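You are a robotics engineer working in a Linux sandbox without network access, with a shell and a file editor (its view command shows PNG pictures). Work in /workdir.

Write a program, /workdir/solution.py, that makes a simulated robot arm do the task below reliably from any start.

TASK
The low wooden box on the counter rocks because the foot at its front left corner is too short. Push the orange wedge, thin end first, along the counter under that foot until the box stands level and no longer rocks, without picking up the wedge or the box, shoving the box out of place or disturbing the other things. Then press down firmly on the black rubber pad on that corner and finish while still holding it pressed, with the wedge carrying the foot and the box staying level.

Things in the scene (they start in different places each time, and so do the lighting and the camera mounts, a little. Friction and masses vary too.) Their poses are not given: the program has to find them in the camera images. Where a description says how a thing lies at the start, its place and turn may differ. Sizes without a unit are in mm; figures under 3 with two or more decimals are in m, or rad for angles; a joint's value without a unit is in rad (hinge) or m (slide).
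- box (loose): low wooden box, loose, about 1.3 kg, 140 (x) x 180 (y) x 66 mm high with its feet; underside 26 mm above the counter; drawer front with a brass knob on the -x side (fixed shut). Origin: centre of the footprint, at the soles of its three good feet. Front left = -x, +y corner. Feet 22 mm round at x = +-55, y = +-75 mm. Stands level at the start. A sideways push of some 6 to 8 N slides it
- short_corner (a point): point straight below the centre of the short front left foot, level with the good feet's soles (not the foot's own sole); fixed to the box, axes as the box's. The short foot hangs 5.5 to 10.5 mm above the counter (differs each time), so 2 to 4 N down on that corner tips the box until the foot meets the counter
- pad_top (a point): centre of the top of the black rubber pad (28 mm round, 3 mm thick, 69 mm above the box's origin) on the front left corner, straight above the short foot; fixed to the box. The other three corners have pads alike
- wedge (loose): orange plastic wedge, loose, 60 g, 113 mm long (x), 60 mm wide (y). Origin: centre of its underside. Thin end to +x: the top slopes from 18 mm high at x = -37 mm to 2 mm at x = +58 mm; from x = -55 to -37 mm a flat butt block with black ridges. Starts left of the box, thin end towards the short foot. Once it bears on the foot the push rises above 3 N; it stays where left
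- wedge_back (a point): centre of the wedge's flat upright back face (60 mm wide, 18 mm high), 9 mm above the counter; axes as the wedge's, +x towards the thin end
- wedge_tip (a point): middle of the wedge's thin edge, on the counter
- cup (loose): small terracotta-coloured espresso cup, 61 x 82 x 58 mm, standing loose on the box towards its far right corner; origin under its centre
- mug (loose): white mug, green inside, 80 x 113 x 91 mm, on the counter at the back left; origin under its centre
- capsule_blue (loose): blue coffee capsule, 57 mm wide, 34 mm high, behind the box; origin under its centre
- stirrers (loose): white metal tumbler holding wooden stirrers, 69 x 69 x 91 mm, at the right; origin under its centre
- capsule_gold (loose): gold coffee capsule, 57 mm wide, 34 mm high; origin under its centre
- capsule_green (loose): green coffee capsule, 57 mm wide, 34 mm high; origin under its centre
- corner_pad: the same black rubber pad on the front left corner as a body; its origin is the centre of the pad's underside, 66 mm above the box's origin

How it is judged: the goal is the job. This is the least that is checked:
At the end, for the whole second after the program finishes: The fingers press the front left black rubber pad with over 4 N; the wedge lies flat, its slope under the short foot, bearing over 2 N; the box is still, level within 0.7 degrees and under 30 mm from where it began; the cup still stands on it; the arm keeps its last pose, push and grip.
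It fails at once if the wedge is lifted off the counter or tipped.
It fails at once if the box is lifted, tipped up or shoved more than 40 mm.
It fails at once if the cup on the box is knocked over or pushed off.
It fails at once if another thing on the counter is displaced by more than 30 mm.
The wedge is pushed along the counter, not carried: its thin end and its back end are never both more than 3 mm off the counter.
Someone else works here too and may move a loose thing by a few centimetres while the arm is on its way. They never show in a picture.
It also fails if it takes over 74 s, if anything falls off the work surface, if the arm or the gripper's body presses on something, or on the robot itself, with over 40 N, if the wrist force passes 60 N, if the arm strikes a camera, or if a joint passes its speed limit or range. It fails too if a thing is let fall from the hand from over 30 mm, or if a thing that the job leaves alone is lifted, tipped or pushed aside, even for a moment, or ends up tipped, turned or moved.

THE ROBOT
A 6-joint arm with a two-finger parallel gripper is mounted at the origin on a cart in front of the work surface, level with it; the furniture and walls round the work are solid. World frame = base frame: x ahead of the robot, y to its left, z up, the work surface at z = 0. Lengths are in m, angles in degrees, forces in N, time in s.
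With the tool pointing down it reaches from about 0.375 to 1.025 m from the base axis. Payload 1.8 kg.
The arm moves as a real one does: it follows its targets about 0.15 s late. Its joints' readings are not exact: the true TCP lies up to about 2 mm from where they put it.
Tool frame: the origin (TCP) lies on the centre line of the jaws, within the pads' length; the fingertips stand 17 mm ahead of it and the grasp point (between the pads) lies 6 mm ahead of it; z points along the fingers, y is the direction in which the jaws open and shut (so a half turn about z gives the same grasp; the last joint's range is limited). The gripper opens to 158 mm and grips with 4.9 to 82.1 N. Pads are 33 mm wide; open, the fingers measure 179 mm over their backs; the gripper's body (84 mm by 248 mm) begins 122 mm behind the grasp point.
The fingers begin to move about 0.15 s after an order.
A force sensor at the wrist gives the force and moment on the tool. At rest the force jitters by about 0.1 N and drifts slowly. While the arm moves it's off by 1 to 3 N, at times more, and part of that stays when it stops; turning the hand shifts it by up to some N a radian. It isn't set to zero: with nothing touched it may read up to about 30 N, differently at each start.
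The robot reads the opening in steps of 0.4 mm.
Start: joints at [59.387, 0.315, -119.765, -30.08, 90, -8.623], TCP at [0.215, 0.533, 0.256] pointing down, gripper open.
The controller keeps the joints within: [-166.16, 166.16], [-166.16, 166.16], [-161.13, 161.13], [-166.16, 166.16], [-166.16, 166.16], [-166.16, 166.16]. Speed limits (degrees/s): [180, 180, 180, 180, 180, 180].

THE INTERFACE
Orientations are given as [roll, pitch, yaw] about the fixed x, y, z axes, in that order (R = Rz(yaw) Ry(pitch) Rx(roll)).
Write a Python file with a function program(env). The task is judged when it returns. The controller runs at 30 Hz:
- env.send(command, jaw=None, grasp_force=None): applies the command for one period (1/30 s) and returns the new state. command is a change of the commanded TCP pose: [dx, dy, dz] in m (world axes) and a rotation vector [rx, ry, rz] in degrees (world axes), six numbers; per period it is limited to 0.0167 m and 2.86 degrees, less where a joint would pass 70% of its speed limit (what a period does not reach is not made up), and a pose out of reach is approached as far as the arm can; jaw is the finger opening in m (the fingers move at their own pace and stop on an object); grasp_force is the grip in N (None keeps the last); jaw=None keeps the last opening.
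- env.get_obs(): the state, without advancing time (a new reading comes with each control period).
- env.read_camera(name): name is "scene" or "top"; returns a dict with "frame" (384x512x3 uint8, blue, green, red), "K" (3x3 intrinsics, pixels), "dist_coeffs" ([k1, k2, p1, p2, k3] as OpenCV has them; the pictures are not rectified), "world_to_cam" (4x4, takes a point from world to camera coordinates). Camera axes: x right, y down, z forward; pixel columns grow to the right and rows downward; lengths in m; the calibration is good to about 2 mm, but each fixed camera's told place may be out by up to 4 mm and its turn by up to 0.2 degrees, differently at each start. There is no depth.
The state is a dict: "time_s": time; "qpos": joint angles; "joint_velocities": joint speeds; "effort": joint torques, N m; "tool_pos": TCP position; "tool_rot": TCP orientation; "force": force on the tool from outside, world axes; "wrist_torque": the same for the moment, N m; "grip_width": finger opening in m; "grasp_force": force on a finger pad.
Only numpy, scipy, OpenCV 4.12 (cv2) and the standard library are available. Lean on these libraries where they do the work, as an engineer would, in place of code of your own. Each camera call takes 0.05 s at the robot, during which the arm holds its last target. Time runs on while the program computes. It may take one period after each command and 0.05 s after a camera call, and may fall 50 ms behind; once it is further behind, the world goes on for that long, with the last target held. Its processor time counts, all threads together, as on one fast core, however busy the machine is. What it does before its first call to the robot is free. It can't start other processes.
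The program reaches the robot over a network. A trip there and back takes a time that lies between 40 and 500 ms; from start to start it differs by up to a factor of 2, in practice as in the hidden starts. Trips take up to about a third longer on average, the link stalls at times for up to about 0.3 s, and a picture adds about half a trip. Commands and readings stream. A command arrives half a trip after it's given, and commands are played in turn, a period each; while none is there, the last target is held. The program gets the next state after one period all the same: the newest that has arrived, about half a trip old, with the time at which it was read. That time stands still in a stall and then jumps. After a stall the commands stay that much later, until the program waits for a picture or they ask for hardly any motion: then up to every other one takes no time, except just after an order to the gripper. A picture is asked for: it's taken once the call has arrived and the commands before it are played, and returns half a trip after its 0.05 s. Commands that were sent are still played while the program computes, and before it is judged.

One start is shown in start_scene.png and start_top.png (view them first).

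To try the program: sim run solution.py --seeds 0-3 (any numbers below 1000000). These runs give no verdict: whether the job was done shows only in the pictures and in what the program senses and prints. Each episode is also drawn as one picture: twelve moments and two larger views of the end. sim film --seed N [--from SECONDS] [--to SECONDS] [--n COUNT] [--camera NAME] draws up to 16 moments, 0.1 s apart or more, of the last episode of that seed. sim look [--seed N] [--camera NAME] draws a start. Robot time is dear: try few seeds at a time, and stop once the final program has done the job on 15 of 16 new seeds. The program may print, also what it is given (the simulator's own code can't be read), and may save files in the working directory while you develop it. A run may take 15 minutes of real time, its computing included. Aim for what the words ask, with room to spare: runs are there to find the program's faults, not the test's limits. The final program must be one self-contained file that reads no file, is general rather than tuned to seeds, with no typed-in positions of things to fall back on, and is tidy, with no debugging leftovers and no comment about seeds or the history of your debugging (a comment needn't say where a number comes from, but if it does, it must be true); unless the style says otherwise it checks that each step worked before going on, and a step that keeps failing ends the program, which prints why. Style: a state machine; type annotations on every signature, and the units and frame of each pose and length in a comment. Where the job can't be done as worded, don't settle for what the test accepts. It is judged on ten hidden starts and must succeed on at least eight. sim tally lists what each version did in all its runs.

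View /workdir/start_scene.png

View /workdir/start_top.png

```bash
cd /workdir; ls -la; sim --help; sim run --help; sim look --help; sim film --help; nproc; python3 -V
```

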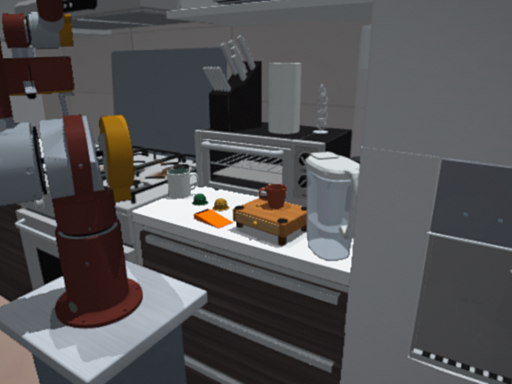

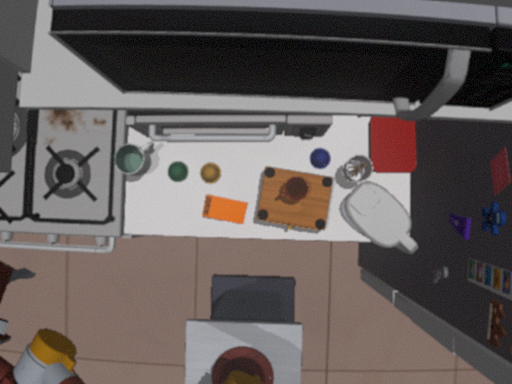

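```text
total 584
drwxr-xr-x  3 agent agent   4096 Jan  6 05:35 .
drwxr-xr-x 23 root  root    4096 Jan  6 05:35 ..
drwxr-xr-x  2 agent agent   4096 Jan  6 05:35 pics
-rw-r--r--  1 agent agent 246975 Jan  1  1970 start_scene.png
-rw-r--r--  1 agent agent 333383 Jan  1  1970 start_top.png
usage: sim [-h] {run,look,film,tally} ...

positional arguments:
  {run,look,film,tally}

options:
  -h, --help            show this help message and exit
usage: sim run [-h] [--seeds SEEDS] [--film] program

positional arguments:
  program

options:
  -h, --help     show this help message and exit
  --seeds SEEDS
  --film
usage: sim look [-h] [--seed SEED] [--camera CAMERA]

options:
  -h, --help       show this help message and exit
  --seed SEED
  --camera CAMERA
usage: sim film [-h] [--seed SEED] [--from START] [--to STOP] [--n N]
                [--camera CAMERA]

options:
  -h, --help       show this help message and exit
  --seed SEED
  --from START
  --to STOP
  --n N
  --camera CAMERA
4
Python 3.13.15
```

```bash
cd /workdir; mkdir -p data; cat > probe.py <<'E'
import numpy as np, pickle, time, os
def program(env):
    o=env.get_obs(); print(o)
    d={'obs':o}
    for n in ['top','scene','top','scene']:
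        c=env.read_camera(n); d.setdefault(n,[]).append(c); print(env.get_obs()['time_s'])
    for n in ['top','scene']:
        c=d[n][0]; print(n,c['K'],c['dist_coeffs'],np.linalg.inv(c['world_to_cam']))
    k=len(os.listdir('/workdir/data'))
    pickle.dump(d,open('/workdir/data/p%d_%d.pkl'%(k,int(abs(o['force'][0])*1000)),'wb'))
E
time sim run probe.py --seeds 0-3; ls data pics; sim tally
```

```text
seed 0: ran (2.93 s)
  peaks (forces smoothed over 0.04 s; joint_speed as a share of its limit): {'wrist_N': 0.27, 'joint_speed': 0.0}
  printed:
    {'time_s': 0.0, 'qpos': array([  59.3912361 ,    0.60287628, -119.7797484 ,  -29.70034647,
             90.00871689,   -8.62372771]), 'joint_velocities': array([-0.08988705, -0.06683217, -0.07798557, -0.02979545, -0.50642954,
            0.01362639]), 'effort': array([ 2.99249790e-03, -2.49277075e+01,  3.07854831e+01, -5.47342572e+00,
           -1.13760173e-02,  1.55639210e-03]), 'tool_pos': array([0.21404038, 0.53123537, 0.25120263]), 'tool_rot': array([-179.88907289,    0.67325721,   68.01556365]), 'force': array([ 2.76248872,  5.30462019, -8.88492703]), 'wrist_torque': array([ 0.13132526, -0.16343096, -0.05523577]), 'grasp_force': 0.0, 'grip_width': 0.15795}
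    0.2667
    0.6917
    1.0833
    1.5167
    top [[515.77484831   0.         263.57590608]
     [  0.         515.77484831 181.65981873]
     [  0.           0.           1.        ]] [-0.18155694  0.          0.          0.          0.        ] [[ 0.00410518 -0.99750929  0.0704156   0.45883305]
     [-0.99999007 -0.00421693 -0.0014384  -0.02643501]
     [ 0.00173176 -0.070409   -0.9975167   1.38187652]
     [ 0.          0.          0.          1.        ]]
    scene [[388.77575721   0.         252.34972219]
     [  0.         388.77575721 188.30286331]
     [  0.           0.           1.        ]] [-0.06908329  0.          0.          0.          0.        ] [[ 0.52653369 -0.28734232  0.8001229  -0.38292868]
     [-0.84964369 -0.14524258  0.50696173 -0.63694201]
     [-0.02945965 -0.94675181 -0.3206137   0.43352236]
     [ 0.          0.          0.          1.        ]]
seed 1: ran (2.3 s)
  peaks (forces smoothed over 0.04 s; joint_speed as a share of its limit): {'wrist_N': 0.27, 'joint_speed': 0.0}
  printed:
    {'time_s': 0.0, 'qpos': array([  59.3914975 ,    0.60311584, -119.78011295,  -29.70060667,
             90.00879073,   -8.62303629]), 'joint_velocities': array([-0.22997203,  0.03191797, -0.04810786,  0.04608324, -0.11661676,
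            0.19038146]), 'effort': array([ 3.78635856e-03, -2.49325080e+01,  3.07872949e+01, -5.47288206e+00,
           -7.33068009e-03,  3.50113358e-03]), 'tool_pos': array([0.21403656, 0.53123471, 0.25119758]), 'tool_rot': array([-179.88895644,    0.67358751,   68.01513417]), 'force': array([ 0.7885967 , -5.06053083, -2.29119253]), 'wrist_torque': array([-0.04202853,  0.02927722, -0.05765497]), 'grasp_force': 0.0, 'grip_width': 0.15795}
    0.1833
    0.4333
    0.675
    0.9333
    top [[515.77484831   0.         263.57590608]
     [  0.         515.77484831 181.65981873]
     [  0.           0.           1.        ]] [-0.18155694  0.          0.          0.          0.        ] [[-0.0193759  -0.99876883  0.04566621  0.46108283]
     [-0.99978795  0.01903663 -0.00785263 -0.03788057]
     [ 0.00697364 -0.04580868 -0.99892589  1.37898076]
     [ 0.          0.          0.          1.        ]]
    scene [[388.77575721   0.         252.34972219]
     [  0.         388.77575721 188.30286331]
     [  0.           0.           1.        ]] [-0.06908329  0.          0.          0.          0.        ] [[ 0.53267842 -0.27397858  0.80074305 -0.36762281]
     [-0.84631007 -0.16841772  0.50536594 -0.61914136]
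     [-0.00360013 -0.94687444 -0.32158332  0.43810693]
     [ 0.          0.          0.          1.        ]]
seed 2: ran (2.47 s)
  peaks (forces smoothed over 0.04 s; joint_speed as a share of its limit): {'wrist_N': 0.27, 'joint_speed': 0.0}
  printed:
    {'time_s': 0.0, 'qpos': array([  59.39184935,    0.60312479, -119.77994482,  -29.70037085,
             90.00850633,   -8.62282658]), 'joint_velocities': array([-0.25523377, -0.09455928,  0.2536979 ,  0.12760351, -0.21477337,
           -0.13532761]), 'effort': array([ 3.00564903e-03, -2.49357349e+01,  3.07853400e+01, -5.47349870e+00,
           -1.10438408e-02, -2.54494401e-03]), 'tool_pos': array([0.21403467, 0.53123554, 0.25119833]), 'tool_rot': array([-179.88922859,    0.67370633,   68.0152765 ]), 'force': array([-0.2065878 , -1.92551472, -7.62573078]), 'wrist_torque': array([ 0.06937661,  0.10376744, -0.02600027]), 'grasp_force': 0.0, 'grip_width': 0.15795}
    0.2083
    0.5
    0.7917
    1.0833
    top [[515.77484831   0.         263.57590608]
     [  0.         515.77484831 181.65981873]
     [  0.           0.           1.        ]] [-0.18155694  0.          0.          0.          0.        ] [[-0.02909175 -0.99734049  0.06682534  0.44560147]
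     [-0.99956734  0.02931644  0.00238396 -0.04444868]
     [-0.0043367  -0.06672707 -0.99776184  1.40561523]
     [ 0.          0.          0.          1.        ]]
    scene [[388.77575721   0.         252.34972219]
     [  0.         388.77575721 188.30286331]
     [  0.           0.           1.        ]] [-0.06908329  0.          0.          0.          0.        ] [[ 0.53310512 -0.27562996  0.79989191 -0.38695274]
     [-0.84604009 -0.17801852  0.50251923 -0.63885343]
     [ 0.00388622 -0.94463619 -0.32809658  0.44409746]
     [ 0.          0.          0.          1.        ]]
seed 3: ran (2.66 s)
  peaks (forces smoothed over 0.04 s; joint_speed as a share of its limit): {'wrist_N': 0.27, 'joint_speed': 0.0}
  printed:
    {'time_s': 0.0, 'qpos': array([  59.39159582,    0.60307775, -119.78020591,  -29.70040055,
             90.00914255,   -8.62317403]), 'joint_velocities': array([-0.2885947 ,  0.09742259,  0.1470469 ,  0.16792803, -0.37753799,
           -0.08775603]), 'effort': array([-5.83300361e-05, -2.49411565e+01,  3.07845153e+01, -5.46939163e+00,
           -9.31634217e-03, -4.32917584e-04]), 'tool_pos': array([0.21403319, 0.53123441, 0.25119634]), 'tool_rot': array([-179.88856784,    0.67379253,   68.01537059]), 'force': array([ 2.5048687 , -0.00280419,  0.24811839]), 'wrist_torque': array([-0.00960654, -0.0315865 , -0.00823572]), 'grasp_force': 0.0, 'grip_width': 0.15795}
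    0.2333
    0.5833
    0.925
    1.2583
    top [[515.77484831   0.         263.57590608]
     [  0.         515.77484831 181.65981873]
     [  0.           0.           1.        ]] [-0.18155694  0.          0.          0.          0.        ] [[-0.01258871 -0.9984868   0.05353163  0.4610845 ]
     [-0.99991142  0.01280195  0.00364238 -0.04499931]
     [-0.00432217 -0.05348104 -0.99855951  1.40095406]
     [ 0.          0.          0.          1.        ]]
    scene [[388.77575721   0.         252.34972219]
     [  0.         388.77575721 188.30286331]
     [  0.           0.           1.        ]] [-0.06908329  0.          0.          0.          0.        ] [[ 0.55382003 -0.25402319  0.7929411  -0.37805053]
     [-0.83226209 -0.19743738  0.51803311 -0.62762899]
     [ 0.0249638  -0.94683193 -0.32075864  0.44821669]
     [ 0.          0.          0.          1.        ]]
4 run
data:
p0_788.pkl
p1_2504.pkl
p2_206.pkl
p3_2762.pkl

pics:
version 1, probe.py: 4 runs, on seeds 0-3; peak wrist force 0 N, highest fall 0 mm, largest shift of a thing to be left alone 0 mm
The program as it stands hasn't run.

real	0m9.644s
user	0m0.042s
sys	0m0.008s
```

```bash
cd /workdir; cat > v.py <<'E'
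import pickle,glob,cv2,numpy as np
rows=[]
for f in sorted(glob.glob('data/p*.pkl')):
    d=pickle.load(open(f,'rb'))
    a=d['top'][0]['frame'][125:265,160:380]; b=d['scene'][0]['frame'][165:255,180:330]
    rows.append(np.hstack([cv2.resize(a,(770,490),interpolation=cv2.INTER_CUBIC),cv2.resize(b,(817,490),interpolation=cv2.INTER_CUBIC)]))
cv2.imwrite('a.png',np.vstack(rows[:2]));cv2.imwrite('b.png',np.vstack(rows[2:4]))
E
python3 v.py; python3 -c "import matplotlib"
```

View /workdir/a.png

View /workdir/b.png

```text
Traceback (most recent call last):
  File "<string>", line 1, in <module>
    import matplotlib
ModuleNotFoundError: No module named 'matplotlib'
```

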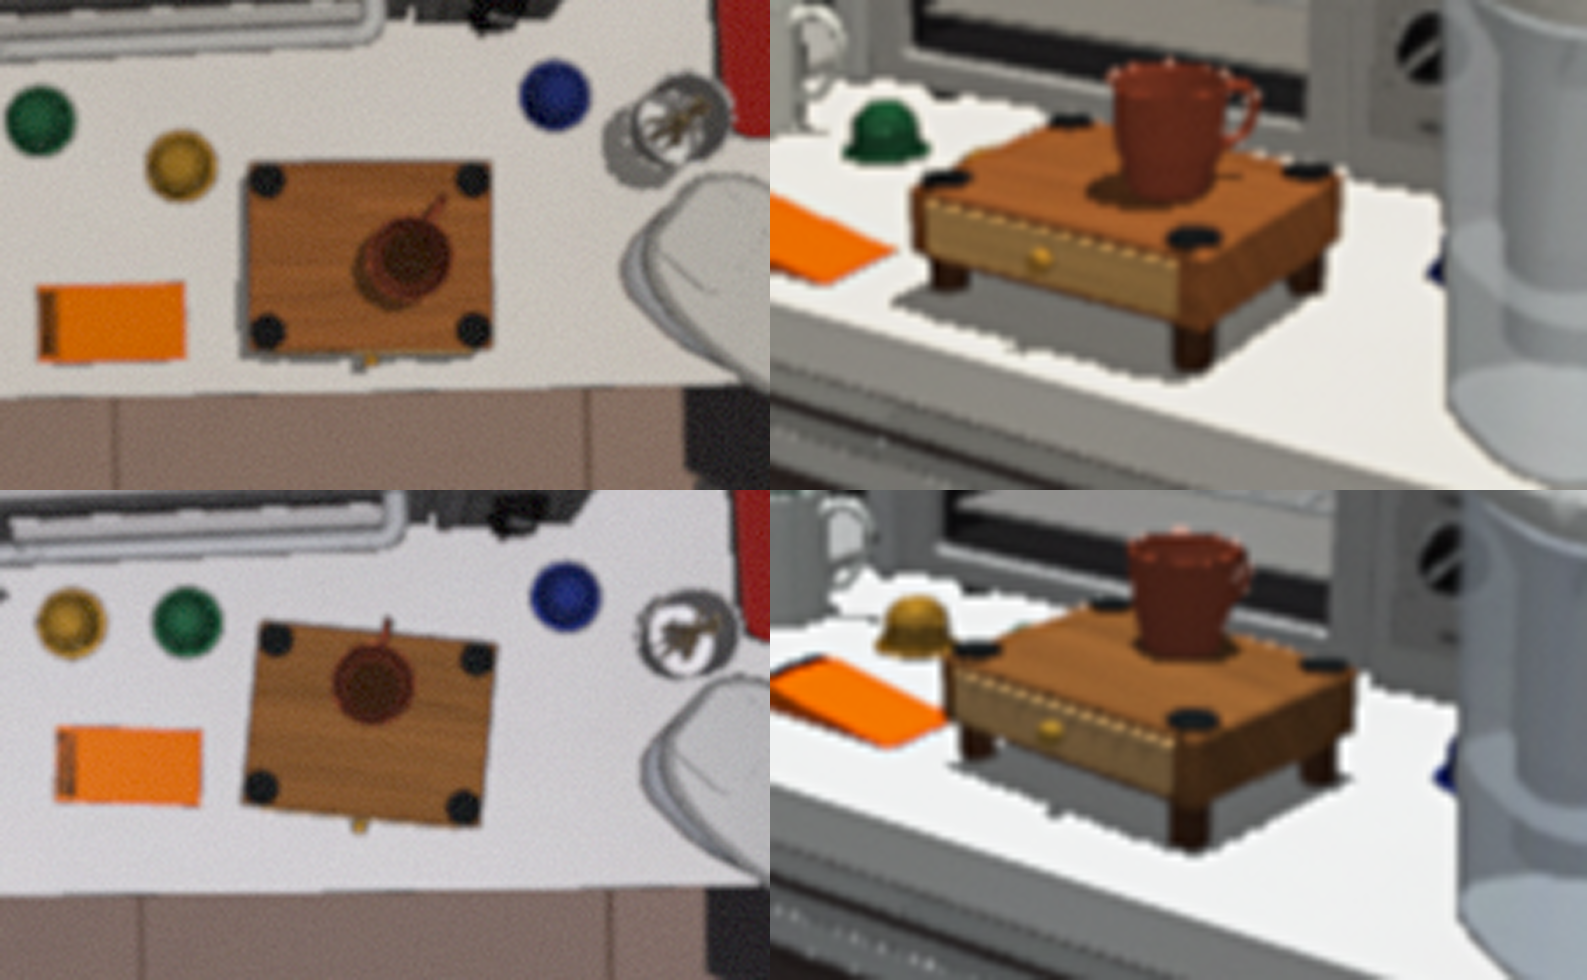

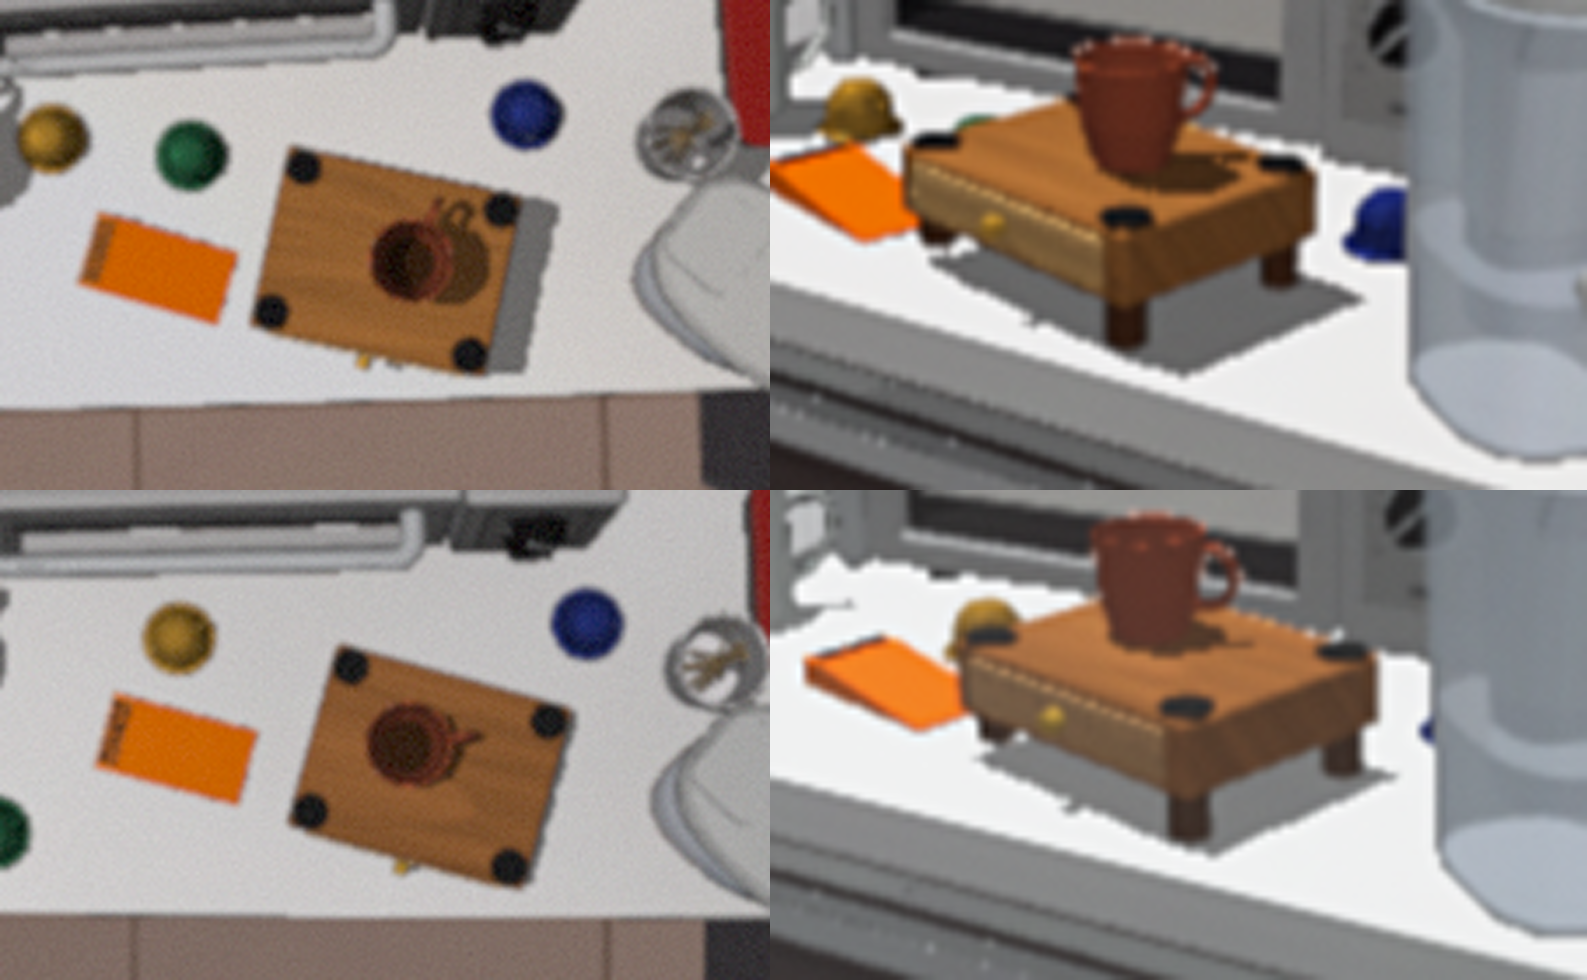

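```bash
cd /workdir; cat > v2.py <<'E'
import pickle,glob,cv2,numpy as np
for f in sorted(glob.glob('data/p*.pkl')):
    d=pickle.load(open(f,'rb'))
    for n in ['top','scene']:
        im=d[n][0]['frame']; h=cv2.cvtColor(im,cv2.COLOR_BGR2HSV)
        m=((h[...,0]>5)&(h[...,0]<22)&(h[...,1]>130)&(h[...,2]>60)).astype(np.uint8)
        m=cv2.erode(m,np.ones((3,3)))
        k,l,s,c=cv2.connectedComponentsWithStats(m)
        print(f,n,'noise',np.std(im.astype(float)-d[n][1]['frame'])/1.41)
        for i in range(1,k):
            if s[i,4]>40: print('  ',c[i].round(),s[i,4],np.percentile(h[l==i],[5,50,95],axis=0).T.round().tolist(),np.median(im[l==i],axis=0))
d=pickle.load(open('data/p0_788.pkl','rb'))
im=d['top'][0]['frame']; np.set_printoptions(linewidth=250)
print(im[217,168:218].T); print(im[220,226:246].T)
E
python3 v2.py
```

```text
data/p0_788.pkl top noise 3.6179353014067215
   [212. 172.] 199 [[18.0, 19.0, 21.0], [178.0, 194.0, 211.0], [87.0, 114.0, 145.0]] [ 28.  83. 114.]
   [263. 198.] 2645 [[11.0, 13.0, 14.0], [168.0, 177.0, 189.0], [90.0, 130.0, 139.0]] [ 39.  78. 130.]
   [192. 217.] 764 [[13.0, 15.0, 15.0], [216.0, 255.0, 255.0], [118.0, 202.0, 205.0]] [  0.  99. 202.]
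   [ 57. 360.] 1016 [[18.0, 20.0, 21.0], [198.0, 231.0, 255.0], [64.0, 119.0, 144.0]] [ 10.  81. 119.]
   [249. 379.] 192 [[17.0, 19.0, 21.0], [187.0, 231.0, 255.0], [63.0, 68.0, 88.0]] [ 6. 46. 68.]
data/p0_788.pkl scene noise 0.6834162433812935
   [55. 17.] 253 [[18.0, 18.0, 19.0], [222.0, 229.0, 238.0], [67.0, 86.0, 96.0]] [ 8. 56. 86.]
   [104. 143.] 2038 [[18.0, 19.0, 19.0], [224.0, 230.0, 237.0], [81.0, 112.0, 188.0]] [ 11.  74. 112.]
   [246. 202.] 1916 [[6.0, 13.0, 17.0], [145.0, 186.0, 191.0], [82.0, 125.0, 163.0]] [ 39.  84. 125.]
   [181. 208.] 283 [[12.0, 14.0, 14.0], [255.0, 255.0, 255.0], [138.0, 236.0, 238.0]] [  0. 109. 236.]
data/p1_2504.pkl top noise 3.5400898550970386
   [180. 163.] 176 [[18.0, 19.0, 21.0], [163.0, 184.0, 202.0], [88.0, 116.0, 159.0]] [ 34.  86. 116.]
   [265. 193.] 2495 [[12.0, 14.0, 15.0], [154.0, 163.0, 174.0], [115.0, 128.0, 136.0]] [ 46.  84. 128.]
   [196. 203.] 715 [[12.0, 13.0, 14.0], [178.0, 226.0, 240.0], [146.0, 219.0, 222.0]] [ 25. 110. 219.]
   [ 62. 362.] 540 [[19.0, 20.0, 21.0], [202.0, 219.0, 247.0], [105.0, 133.0, 146.0]] [ 19.  93. 133.]
data/p1_2504.pkl scene noise 0.6907666017473187
   [68. 17.] 226 [[18.0, 19.0, 20.0], [213.0, 220.0, 229.0], [64.0, 71.0, 81.0]] [10. 48. 71.]
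   [113. 142.] 1870 [[19.0, 19.0, 20.0], [209.0, 220.0, 230.0], [72.0, 89.0, 188.0]] [13. 61. 89.]
   [250. 194.] 968 [[6.0, 14.0, 15.0], [171.0, 175.0, 179.0], [69.0, 146.0, 159.0]] [ 46.  93. 146.]
   [207. 190.] 63 [[19.0, 19.0, 20.0], [187.0, 194.0, 204.0], [74.0, 90.0, 174.0]] [23. 66. 90.]
   [194. 203.] 227 [[12.0, 14.0, 15.0], [255.0, 255.0, 255.0], [155.0, 244.0, 247.0]] [  0. 118. 244.]
data/p2_206.pkl top noise 3.5100629278832867
   [173. 165.] 154 [[18.0, 19.0, 21.0], [178.0, 191.0, 208.0], [80.0, 125.0, 171.0]] [ 32.  92. 125.]
   [269. 200.] 2533 [[12.0, 14.0, 15.0], [161.0, 171.0, 183.0], [75.0, 142.0, 152.0]] [ 46.  92. 142.]
   [205. 201.] 703 [[13.0, 14.0, 15.0], [202.0, 255.0, 255.0], [141.0, 202.0, 206.0]] [  0.  94. 202.]
   [ 63. 361.] 533 [[19.0, 20.0, 21.0], [202.0, 223.0, 249.0], [103.0, 146.0, 164.0]] [ 18. 101. 146.]
data/p2_206.pkl scene noise 0.6863829547032477
   [55. 18.] 178 [[18.0, 19.0, 19.0], [218.0, 225.0, 233.0], [68.0, 86.0, 96.0]] [10. 57. 86.]
   [103. 140.] 1839 [[18.0, 19.0, 19.0], [218.0, 224.0, 231.0], [75.0, 98.0, 105.0]] [12. 66. 98.]
   [234. 198.] 1979 [[6.0, 14.0, 17.0], [135.0, 179.0, 255.0], [80.0, 120.0, 240.0]] [ 29.  88. 120.]
data/p3_2762.pkl top noise 3.470516731399632
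   [210. 167.] 198 [[18.0, 20.0, 21.0], [169.0, 186.0, 206.0], [81.0, 117.0, 151.0]] [ 31.  86. 117.]
   [283. 205.] 2563 [[12.0, 13.0, 14.0], [156.0, 165.0, 175.0], [109.0, 132.0, 142.0]] [ 47.  85. 132.]
   [210. 199.] 729 [[13.0, 15.0, 15.0], [199.0, 255.0, 255.0], [140.0, 202.0, 206.0]] [  0.  99. 202.]
   [ 60. 368.] 613 [[19.0, 20.0, 21.0], [204.0, 221.0, 249.0], [93.0, 134.0, 145.0]] [ 18.  95. 134.]
data/p3_2762.pkl scene noise 0.6651639816861573
   [53. 20.] 238 [[18.0, 18.0, 19.0], [187.0, 194.0, 202.0], [77.0, 84.0, 89.0]] [20.  60.  84.5]
   [104. 141.] 1903 [[18.0, 18.0, 19.0], [180.0, 191.0, 210.0], [88.0, 96.0, 178.0]] [25. 68. 96.]
   [249. 182.] 118 [[6.0, 6.0, 7.0], [133.0, 136.0, 142.0], [89.0, 92.0, 95.0]] [43. 53. 92.]
   [253. 196.] 576 [[13.0, 13.0, 13.0], [152.0, 157.0, 161.0], [151.0, 173.0, 186.0]] [ 66. 113. 173.]
   [202. 200.] 212 [[11.0, 14.0, 14.0], [203.0, 218.0, 224.0], [194.0, 244.0, 246.0]] [ 36. 130. 244.]
[[180 168 126  69  26  18  14  19   4   1   0   0   0   0  12   0   0   0   0   4   0   0  10   4   2   7   0   0   7   0   9   1   0   1   0   8   0   0   0   0   0   0   0  18  69 133 176 183 186 186]
 [190 179 140  93  58  51  55  64  75  91 100 102 101  97 102 102  98 101 100 103 102  99 100 101  99 103  97  97 103  99 101  98  98  99 102 100  97  97  96 100  97  96 100  99 117 156 186 189 193 194]
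 [195 189 159 126 101  91 107 118 151 185 201 204 204 201 205 204 201 203 204 206 203 201 202 201 204 203 201 201 206 201 203 203 203 201 202 205 203 201 200 201 200 200 202 201 197 199 198 194 198 199]]
[[180 161 133 101  79  51  27  18  21  27  22  26  27  23  27  29  35  44  40  41]
 [187 169 136 104  84  57  27  22  25  26  16  28  26  23  32  48  72  84  82  79]
 [194 174 141 108  87  61  33  17  26  27  19  29  28  24  35  76 119 137 140 134]]
```

```bash
cd /workdir; cat > vis.py <<'E'
from __future__ import annotations
import itertools
from dataclasses import dataclass
from typing import Any, Optional
import cv2
import numpy as np
from scipy.ndimage import map_coordinates
from scipy.optimize import least_squares
from scipy.spatial.transform import Rotation
Array = np.ndarray
PAD_XY = np.array([[-0.055, 0.075], [0.055, 0.075], [0.055, -0.075], [-0.055, -0.075]])
PAD_Z=0.069; PAD_RADIUS=0.014
WEDGE_TIP_X=0.058; WEDGE_RAMP_X=-0.037; WEDGE_BACK_X=-0.055; WEDGE_HALF_WIDTH=0.03
def wedge_height(x): return np.interp(x,[WEDGE_RAMP_X,WEDGE_TIP_X],[0.018,0.002])
def unit(a): return np.array([np.cos(a),np.sin(a)])
@dataclass(frozen=True)
class Pose:
    x: float; y: float; yaw: float
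    def to_world(self,p):
        c,s=np.cos(self.yaw),np.sin(self.yaw)
        return np.asarray(p)@np.array([[c,s],[-s,c]])+[self.x,self.y]
    def to_local(self,p):
        c,s=np.cos(self.yaw),np.sin(self.yaw)
        return (np.asarray(p)-[self.x,self.y])@np.array([[c,-s],[s,c]])
class Picture:
    def __init__(self,shot):
        self.bgr=shot['frame'].astype(np.float32); self.K=np.asarray(shot['K'],float); self.dist=np.asarray(shot['dist_coeffs'],float)
        self.T=np.asarray(shot['world_to_cam'],float)
        self.hsv=cv2.cvtColor(cv2.GaussianBlur(shot['frame'],(3,3),0.6),cv2.COLOR_BGR2HSV)
        self.warmth=self.bgr[...,2]-self.bgr[...,0]
    def project(self,xy,z):
        xy=np.asarray(xy,float); p=np.concatenate([xy,np.broadcast_to(z,xy.shape[:-1])[...,None]],-1)
        c=p.reshape(-1,3)@self.T[:3,:3].T+self.T[:3,3]
        return cv2.projectPoints(c,np.zeros(3),np.zeros(3),self.K,self.dist)[0].reshape(xy.shape)
    def locate(self,px,z):
        n=cv2.undistortPoints(np.asarray(px,float).reshape(-1,1,2),self.K,self.dist).reshape(-1,2)
        inv=np.linalg.inv(self.T); r=np.c_[n,np.ones(len(n))]@inv[:3,:3].T
        return inv[:2,3]+r[:,:2]*((z-inv[2,3])/r[:,2])[:,None]
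    def sample(self,ch,xy,z):
        px=self.project(xy,z)
        return map_coordinates(ch,[px[...,1],px[...,0]],order=1,mode='nearest')
def find_wedge(pic):
    hue,sat=pic.hsv[...,0],pic.hsv[...,1]
    mask=((pic.warmth>145)&(hue>=8)&(hue<=17)&(sat>185)).astype(np.uint8)
    for c in sorted(cv2.findContours(mask,cv2.RETR_EXTERNAL,cv2.CHAIN_APPROX_NONE)[0],key=cv2.contourArea,reverse=True)[:3]:
        ctr,size,ang=cv2.minAreaRect(pic.locate(c,0.01).astype(np.float32))
        if not(0.075<max(size)<0.12 and 0.045<min(size)<0.07): continue
        yaw=np.radians(ang+(90 if size[1]>size[0] else 0))
        ends=np.array(ctr)+np.outer([1,-1],unit(yaw))*(max(size)/2+0.008)
        b=pic.sample(pic.bgr[...,0],ends,0.01)
        if b[0]<b[1]: yaw+=np.pi
        o=np.array(ctr)-unit(yaw)*0.0105
        return fit_wedge(pic,Pose(*o,yaw))
def fit_wedge(pic,pose):
    xs=np.linspace(-0.031,0.052,18); ys=np.linspace(-0.024,0.024,10)
    pts=np.vstack([np.c_[xs,0*xs+.03],np.c_[xs,0*xs-.03],np.c_[0*ys+WEDGE_TIP_X,ys]])
    nor=np.repeat([[0,1.],[0,-1],[1,0]],[18,18,10],axis=0)
    z=wedge_height(pts[:,0]); off=np.linspace(-0.008,0.008,17)
    for _ in range(3):
        prof=pic.sample(pic.warmth,pose.to_world(pts[:,None]+nor[:,None]*off[:,None]),z[:,None])
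        ins,out=prof[:,:2].mean(1),prof[:,-2:].mean(1)
        ok=(ins>130)&(out<50)
        d=off[0]+np.trapezoid((prof-out[:,None])/np.maximum(ins-out,1)[:,None],off,axis=1)
        e=pose.to_world(pts+nor*d[:,None])[ok]
        r=least_squares(lambda p:((Pose(*p[:3]).to_local(e)-pts[ok])*nor[ok]).sum(1)-p[3],[pose.x,pose.y,pose.yaw,0],loss='soft_l1',f_scale=.0005)
        pose=Pose(*r.x[:3])
    print('   wedge fit',ok.sum(),r.fun.std().round(5),r.x[3].round(5))
    return pose
def find_box(pic):
    dark=(pic.hsv[...,2]<55).astype(np.uint8)
    dark=cv2.morphologyEx(dark,cv2.MORPH_OPEN,cv2.getStructuringElement(cv2.MORPH_ELLIPSE,(5,5)))
    _,_,st,c=cv2.connectedComponentsWithStats(dark)
    spots=pic.locate(c[(st[:,4]>45)&(st[:,4]<140)&(st[:,2:4].max(1)<16)],PAD_Z)
    g=np.stack(np.meshgrid(np.linspace(-.04,.04,7),np.linspace(-.08,.08,11)),-1)
    best=None
    for a,b in itertools.permutations(spots,2):
        for i,j in itertools.combinations(range(4),2):
            m=PAD_XY[j]-PAD_XY[i]
            if abs(np.linalg.norm(b-a)-np.linalg.norm(m))>0.005: continue
            yaw=(np.arctan2(*(b-a)[::-1])-np.arctan2(*m[::-1])+np.pi)%(2*np.pi)-np.pi
            if abs(yaw)>np.pi/2: continue
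            pose=Pose(*((a+b)/2-Pose(0,0,yaw).to_world((PAD_XY[i]+PAD_XY[j])/2)),yaw)
            d=np.linalg.norm(pose.to_world(PAD_XY)[:,None]-spots,axis=2); ok=d.min(1)<0.006
            wood=(pic.sample(pic.warmth,pose.to_world(g),PAD_Z)>40).mean()
            if wood>0.4 and (best is None or ok.sum()+wood>best[0]): best=(ok.sum()+wood,pose,ok,spots[d.argmin(1)])
    if best is None: return None
    sc,pose,ok,s=best
    r=least_squares(lambda p:(Pose(*p).to_world(PAD_XY[ok])-s[ok]).ravel(),[pose.x,pose.y,pose.yaw])
    print('   box fit',round(sc,2),r.fun.std().round(5))
    return Pose(*r.x)
E
cat > v3.py <<'E'
import pickle,glob
from vis import *
for f in sorted(glob.glob('data/p*.pkl')):
    d=pickle.load(open(f,'rb'))
    for s in d['top']:
        p=Picture(s); w=find_wedge(p); b=find_box(p)
        print(np.round([w.x,w.y,np.degrees(w.yaw),b.x,b.y,np.degrees(b.yaw)],4), w.to_local(b.to_world(PAD_XY[0])).round(4))
    p=Picture(d['scene'][0]); im=cv2.resize(d['scene'][0]['frame'][165:255,160:330],None,fx=5,fy=5,interpolation=cv2.INTER_CUBIC)
    q=np.array([[-.055,.03],[-.055,-.03],[-.037,-.03],[.058,-.03],[.058,.03],[-.037,.03]])
    for px in np.vstack([p.project(w.to_world(q),wedge_height(q[:,0])),p.project(b.to_world(PAD_XY),PAD_Z)]):
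        cv2.circle(im,tuple(((px-[160,165]+.5)*5).astype(int).tolist()),2,(0,255,0),-1)
    globals().setdefault('L',[]).append(im)
cv2.imwrite('a.png',np.vstack([np.hstack(L[:2]),np.hstack(L[2:4])]))
E
python3 v3.py; python3 -c "import numpy,scipy;print(numpy.__version__,scipy.__version__)"
```

View /workdir/a.png

```text
   wedge fit 46 0.00019 -0.00133
   box fit 4.91 0.00019
[ 4.339000e-01  1.467000e-01  2.703549e+02  4.801000e-01 -5.190000e-02
 -6.626000e-01] [ 0.1229 -0.0086]
   wedge fit 46 0.0002 -0.00129
   box fit 4.95 0.00021
[ 4.339000e-01  1.467000e-01  2.703698e+02  4.801000e-01 -5.200000e-02
 -7.435000e-01] [ 0.1229 -0.0086]
   wedge fit 46 0.00021 -0.00117
   box fit 4.95 0.00025
[ 4.792000e-01  1.447000e-01  2.675819e+02  5.077000e-01 -4.390000e-02
 -6.339900e+00] [ 0.1086 -0.0133]
   wedge fit 46 0.0002 -0.0012
   box fit 4.95 0.00025
[ 4.792000e-01  1.446000e-01  2.676435e+02  5.076000e-01 -4.400000e-02
 -6.395600e+00] [ 0.1086 -0.0135]
   wedge fit 46 0.00017 -0.00139
   box fit 4.91 0.00038
[ 4.909000e-01  1.215000e-01  2.519168e+02  4.892000e-01 -5.680000e-02
 -1.409910e+01] [ 0.0991 -0.0063]
   wedge fit 46 0.00017 -0.00138
   box fit 4.91 0.00037
[ 4.909000e-01  1.215000e-01  2.519563e+02  4.893000e-01 -5.680000e-02
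 -1.410260e+01] [ 0.099  -0.0063]
   wedge fit 46 0.00012 -0.00146
   box fit 4.95 0.0003
[ 5.102000e-01  1.159000e-01  2.553379e+02  4.959000e-01 -7.630000e-02
 -1.528120e+01] [ 0.114  -0.0194]
   wedge fit 46 0.00013 -0.00146
   box fit 4.95 0.0003
[ 5.102000e-01  1.158000e-01  2.553654e+02  4.959000e-01 -7.630000e-02
 -1.528120e+01] [ 0.1139 -0.0194]
2.3.5 1.16.1
```

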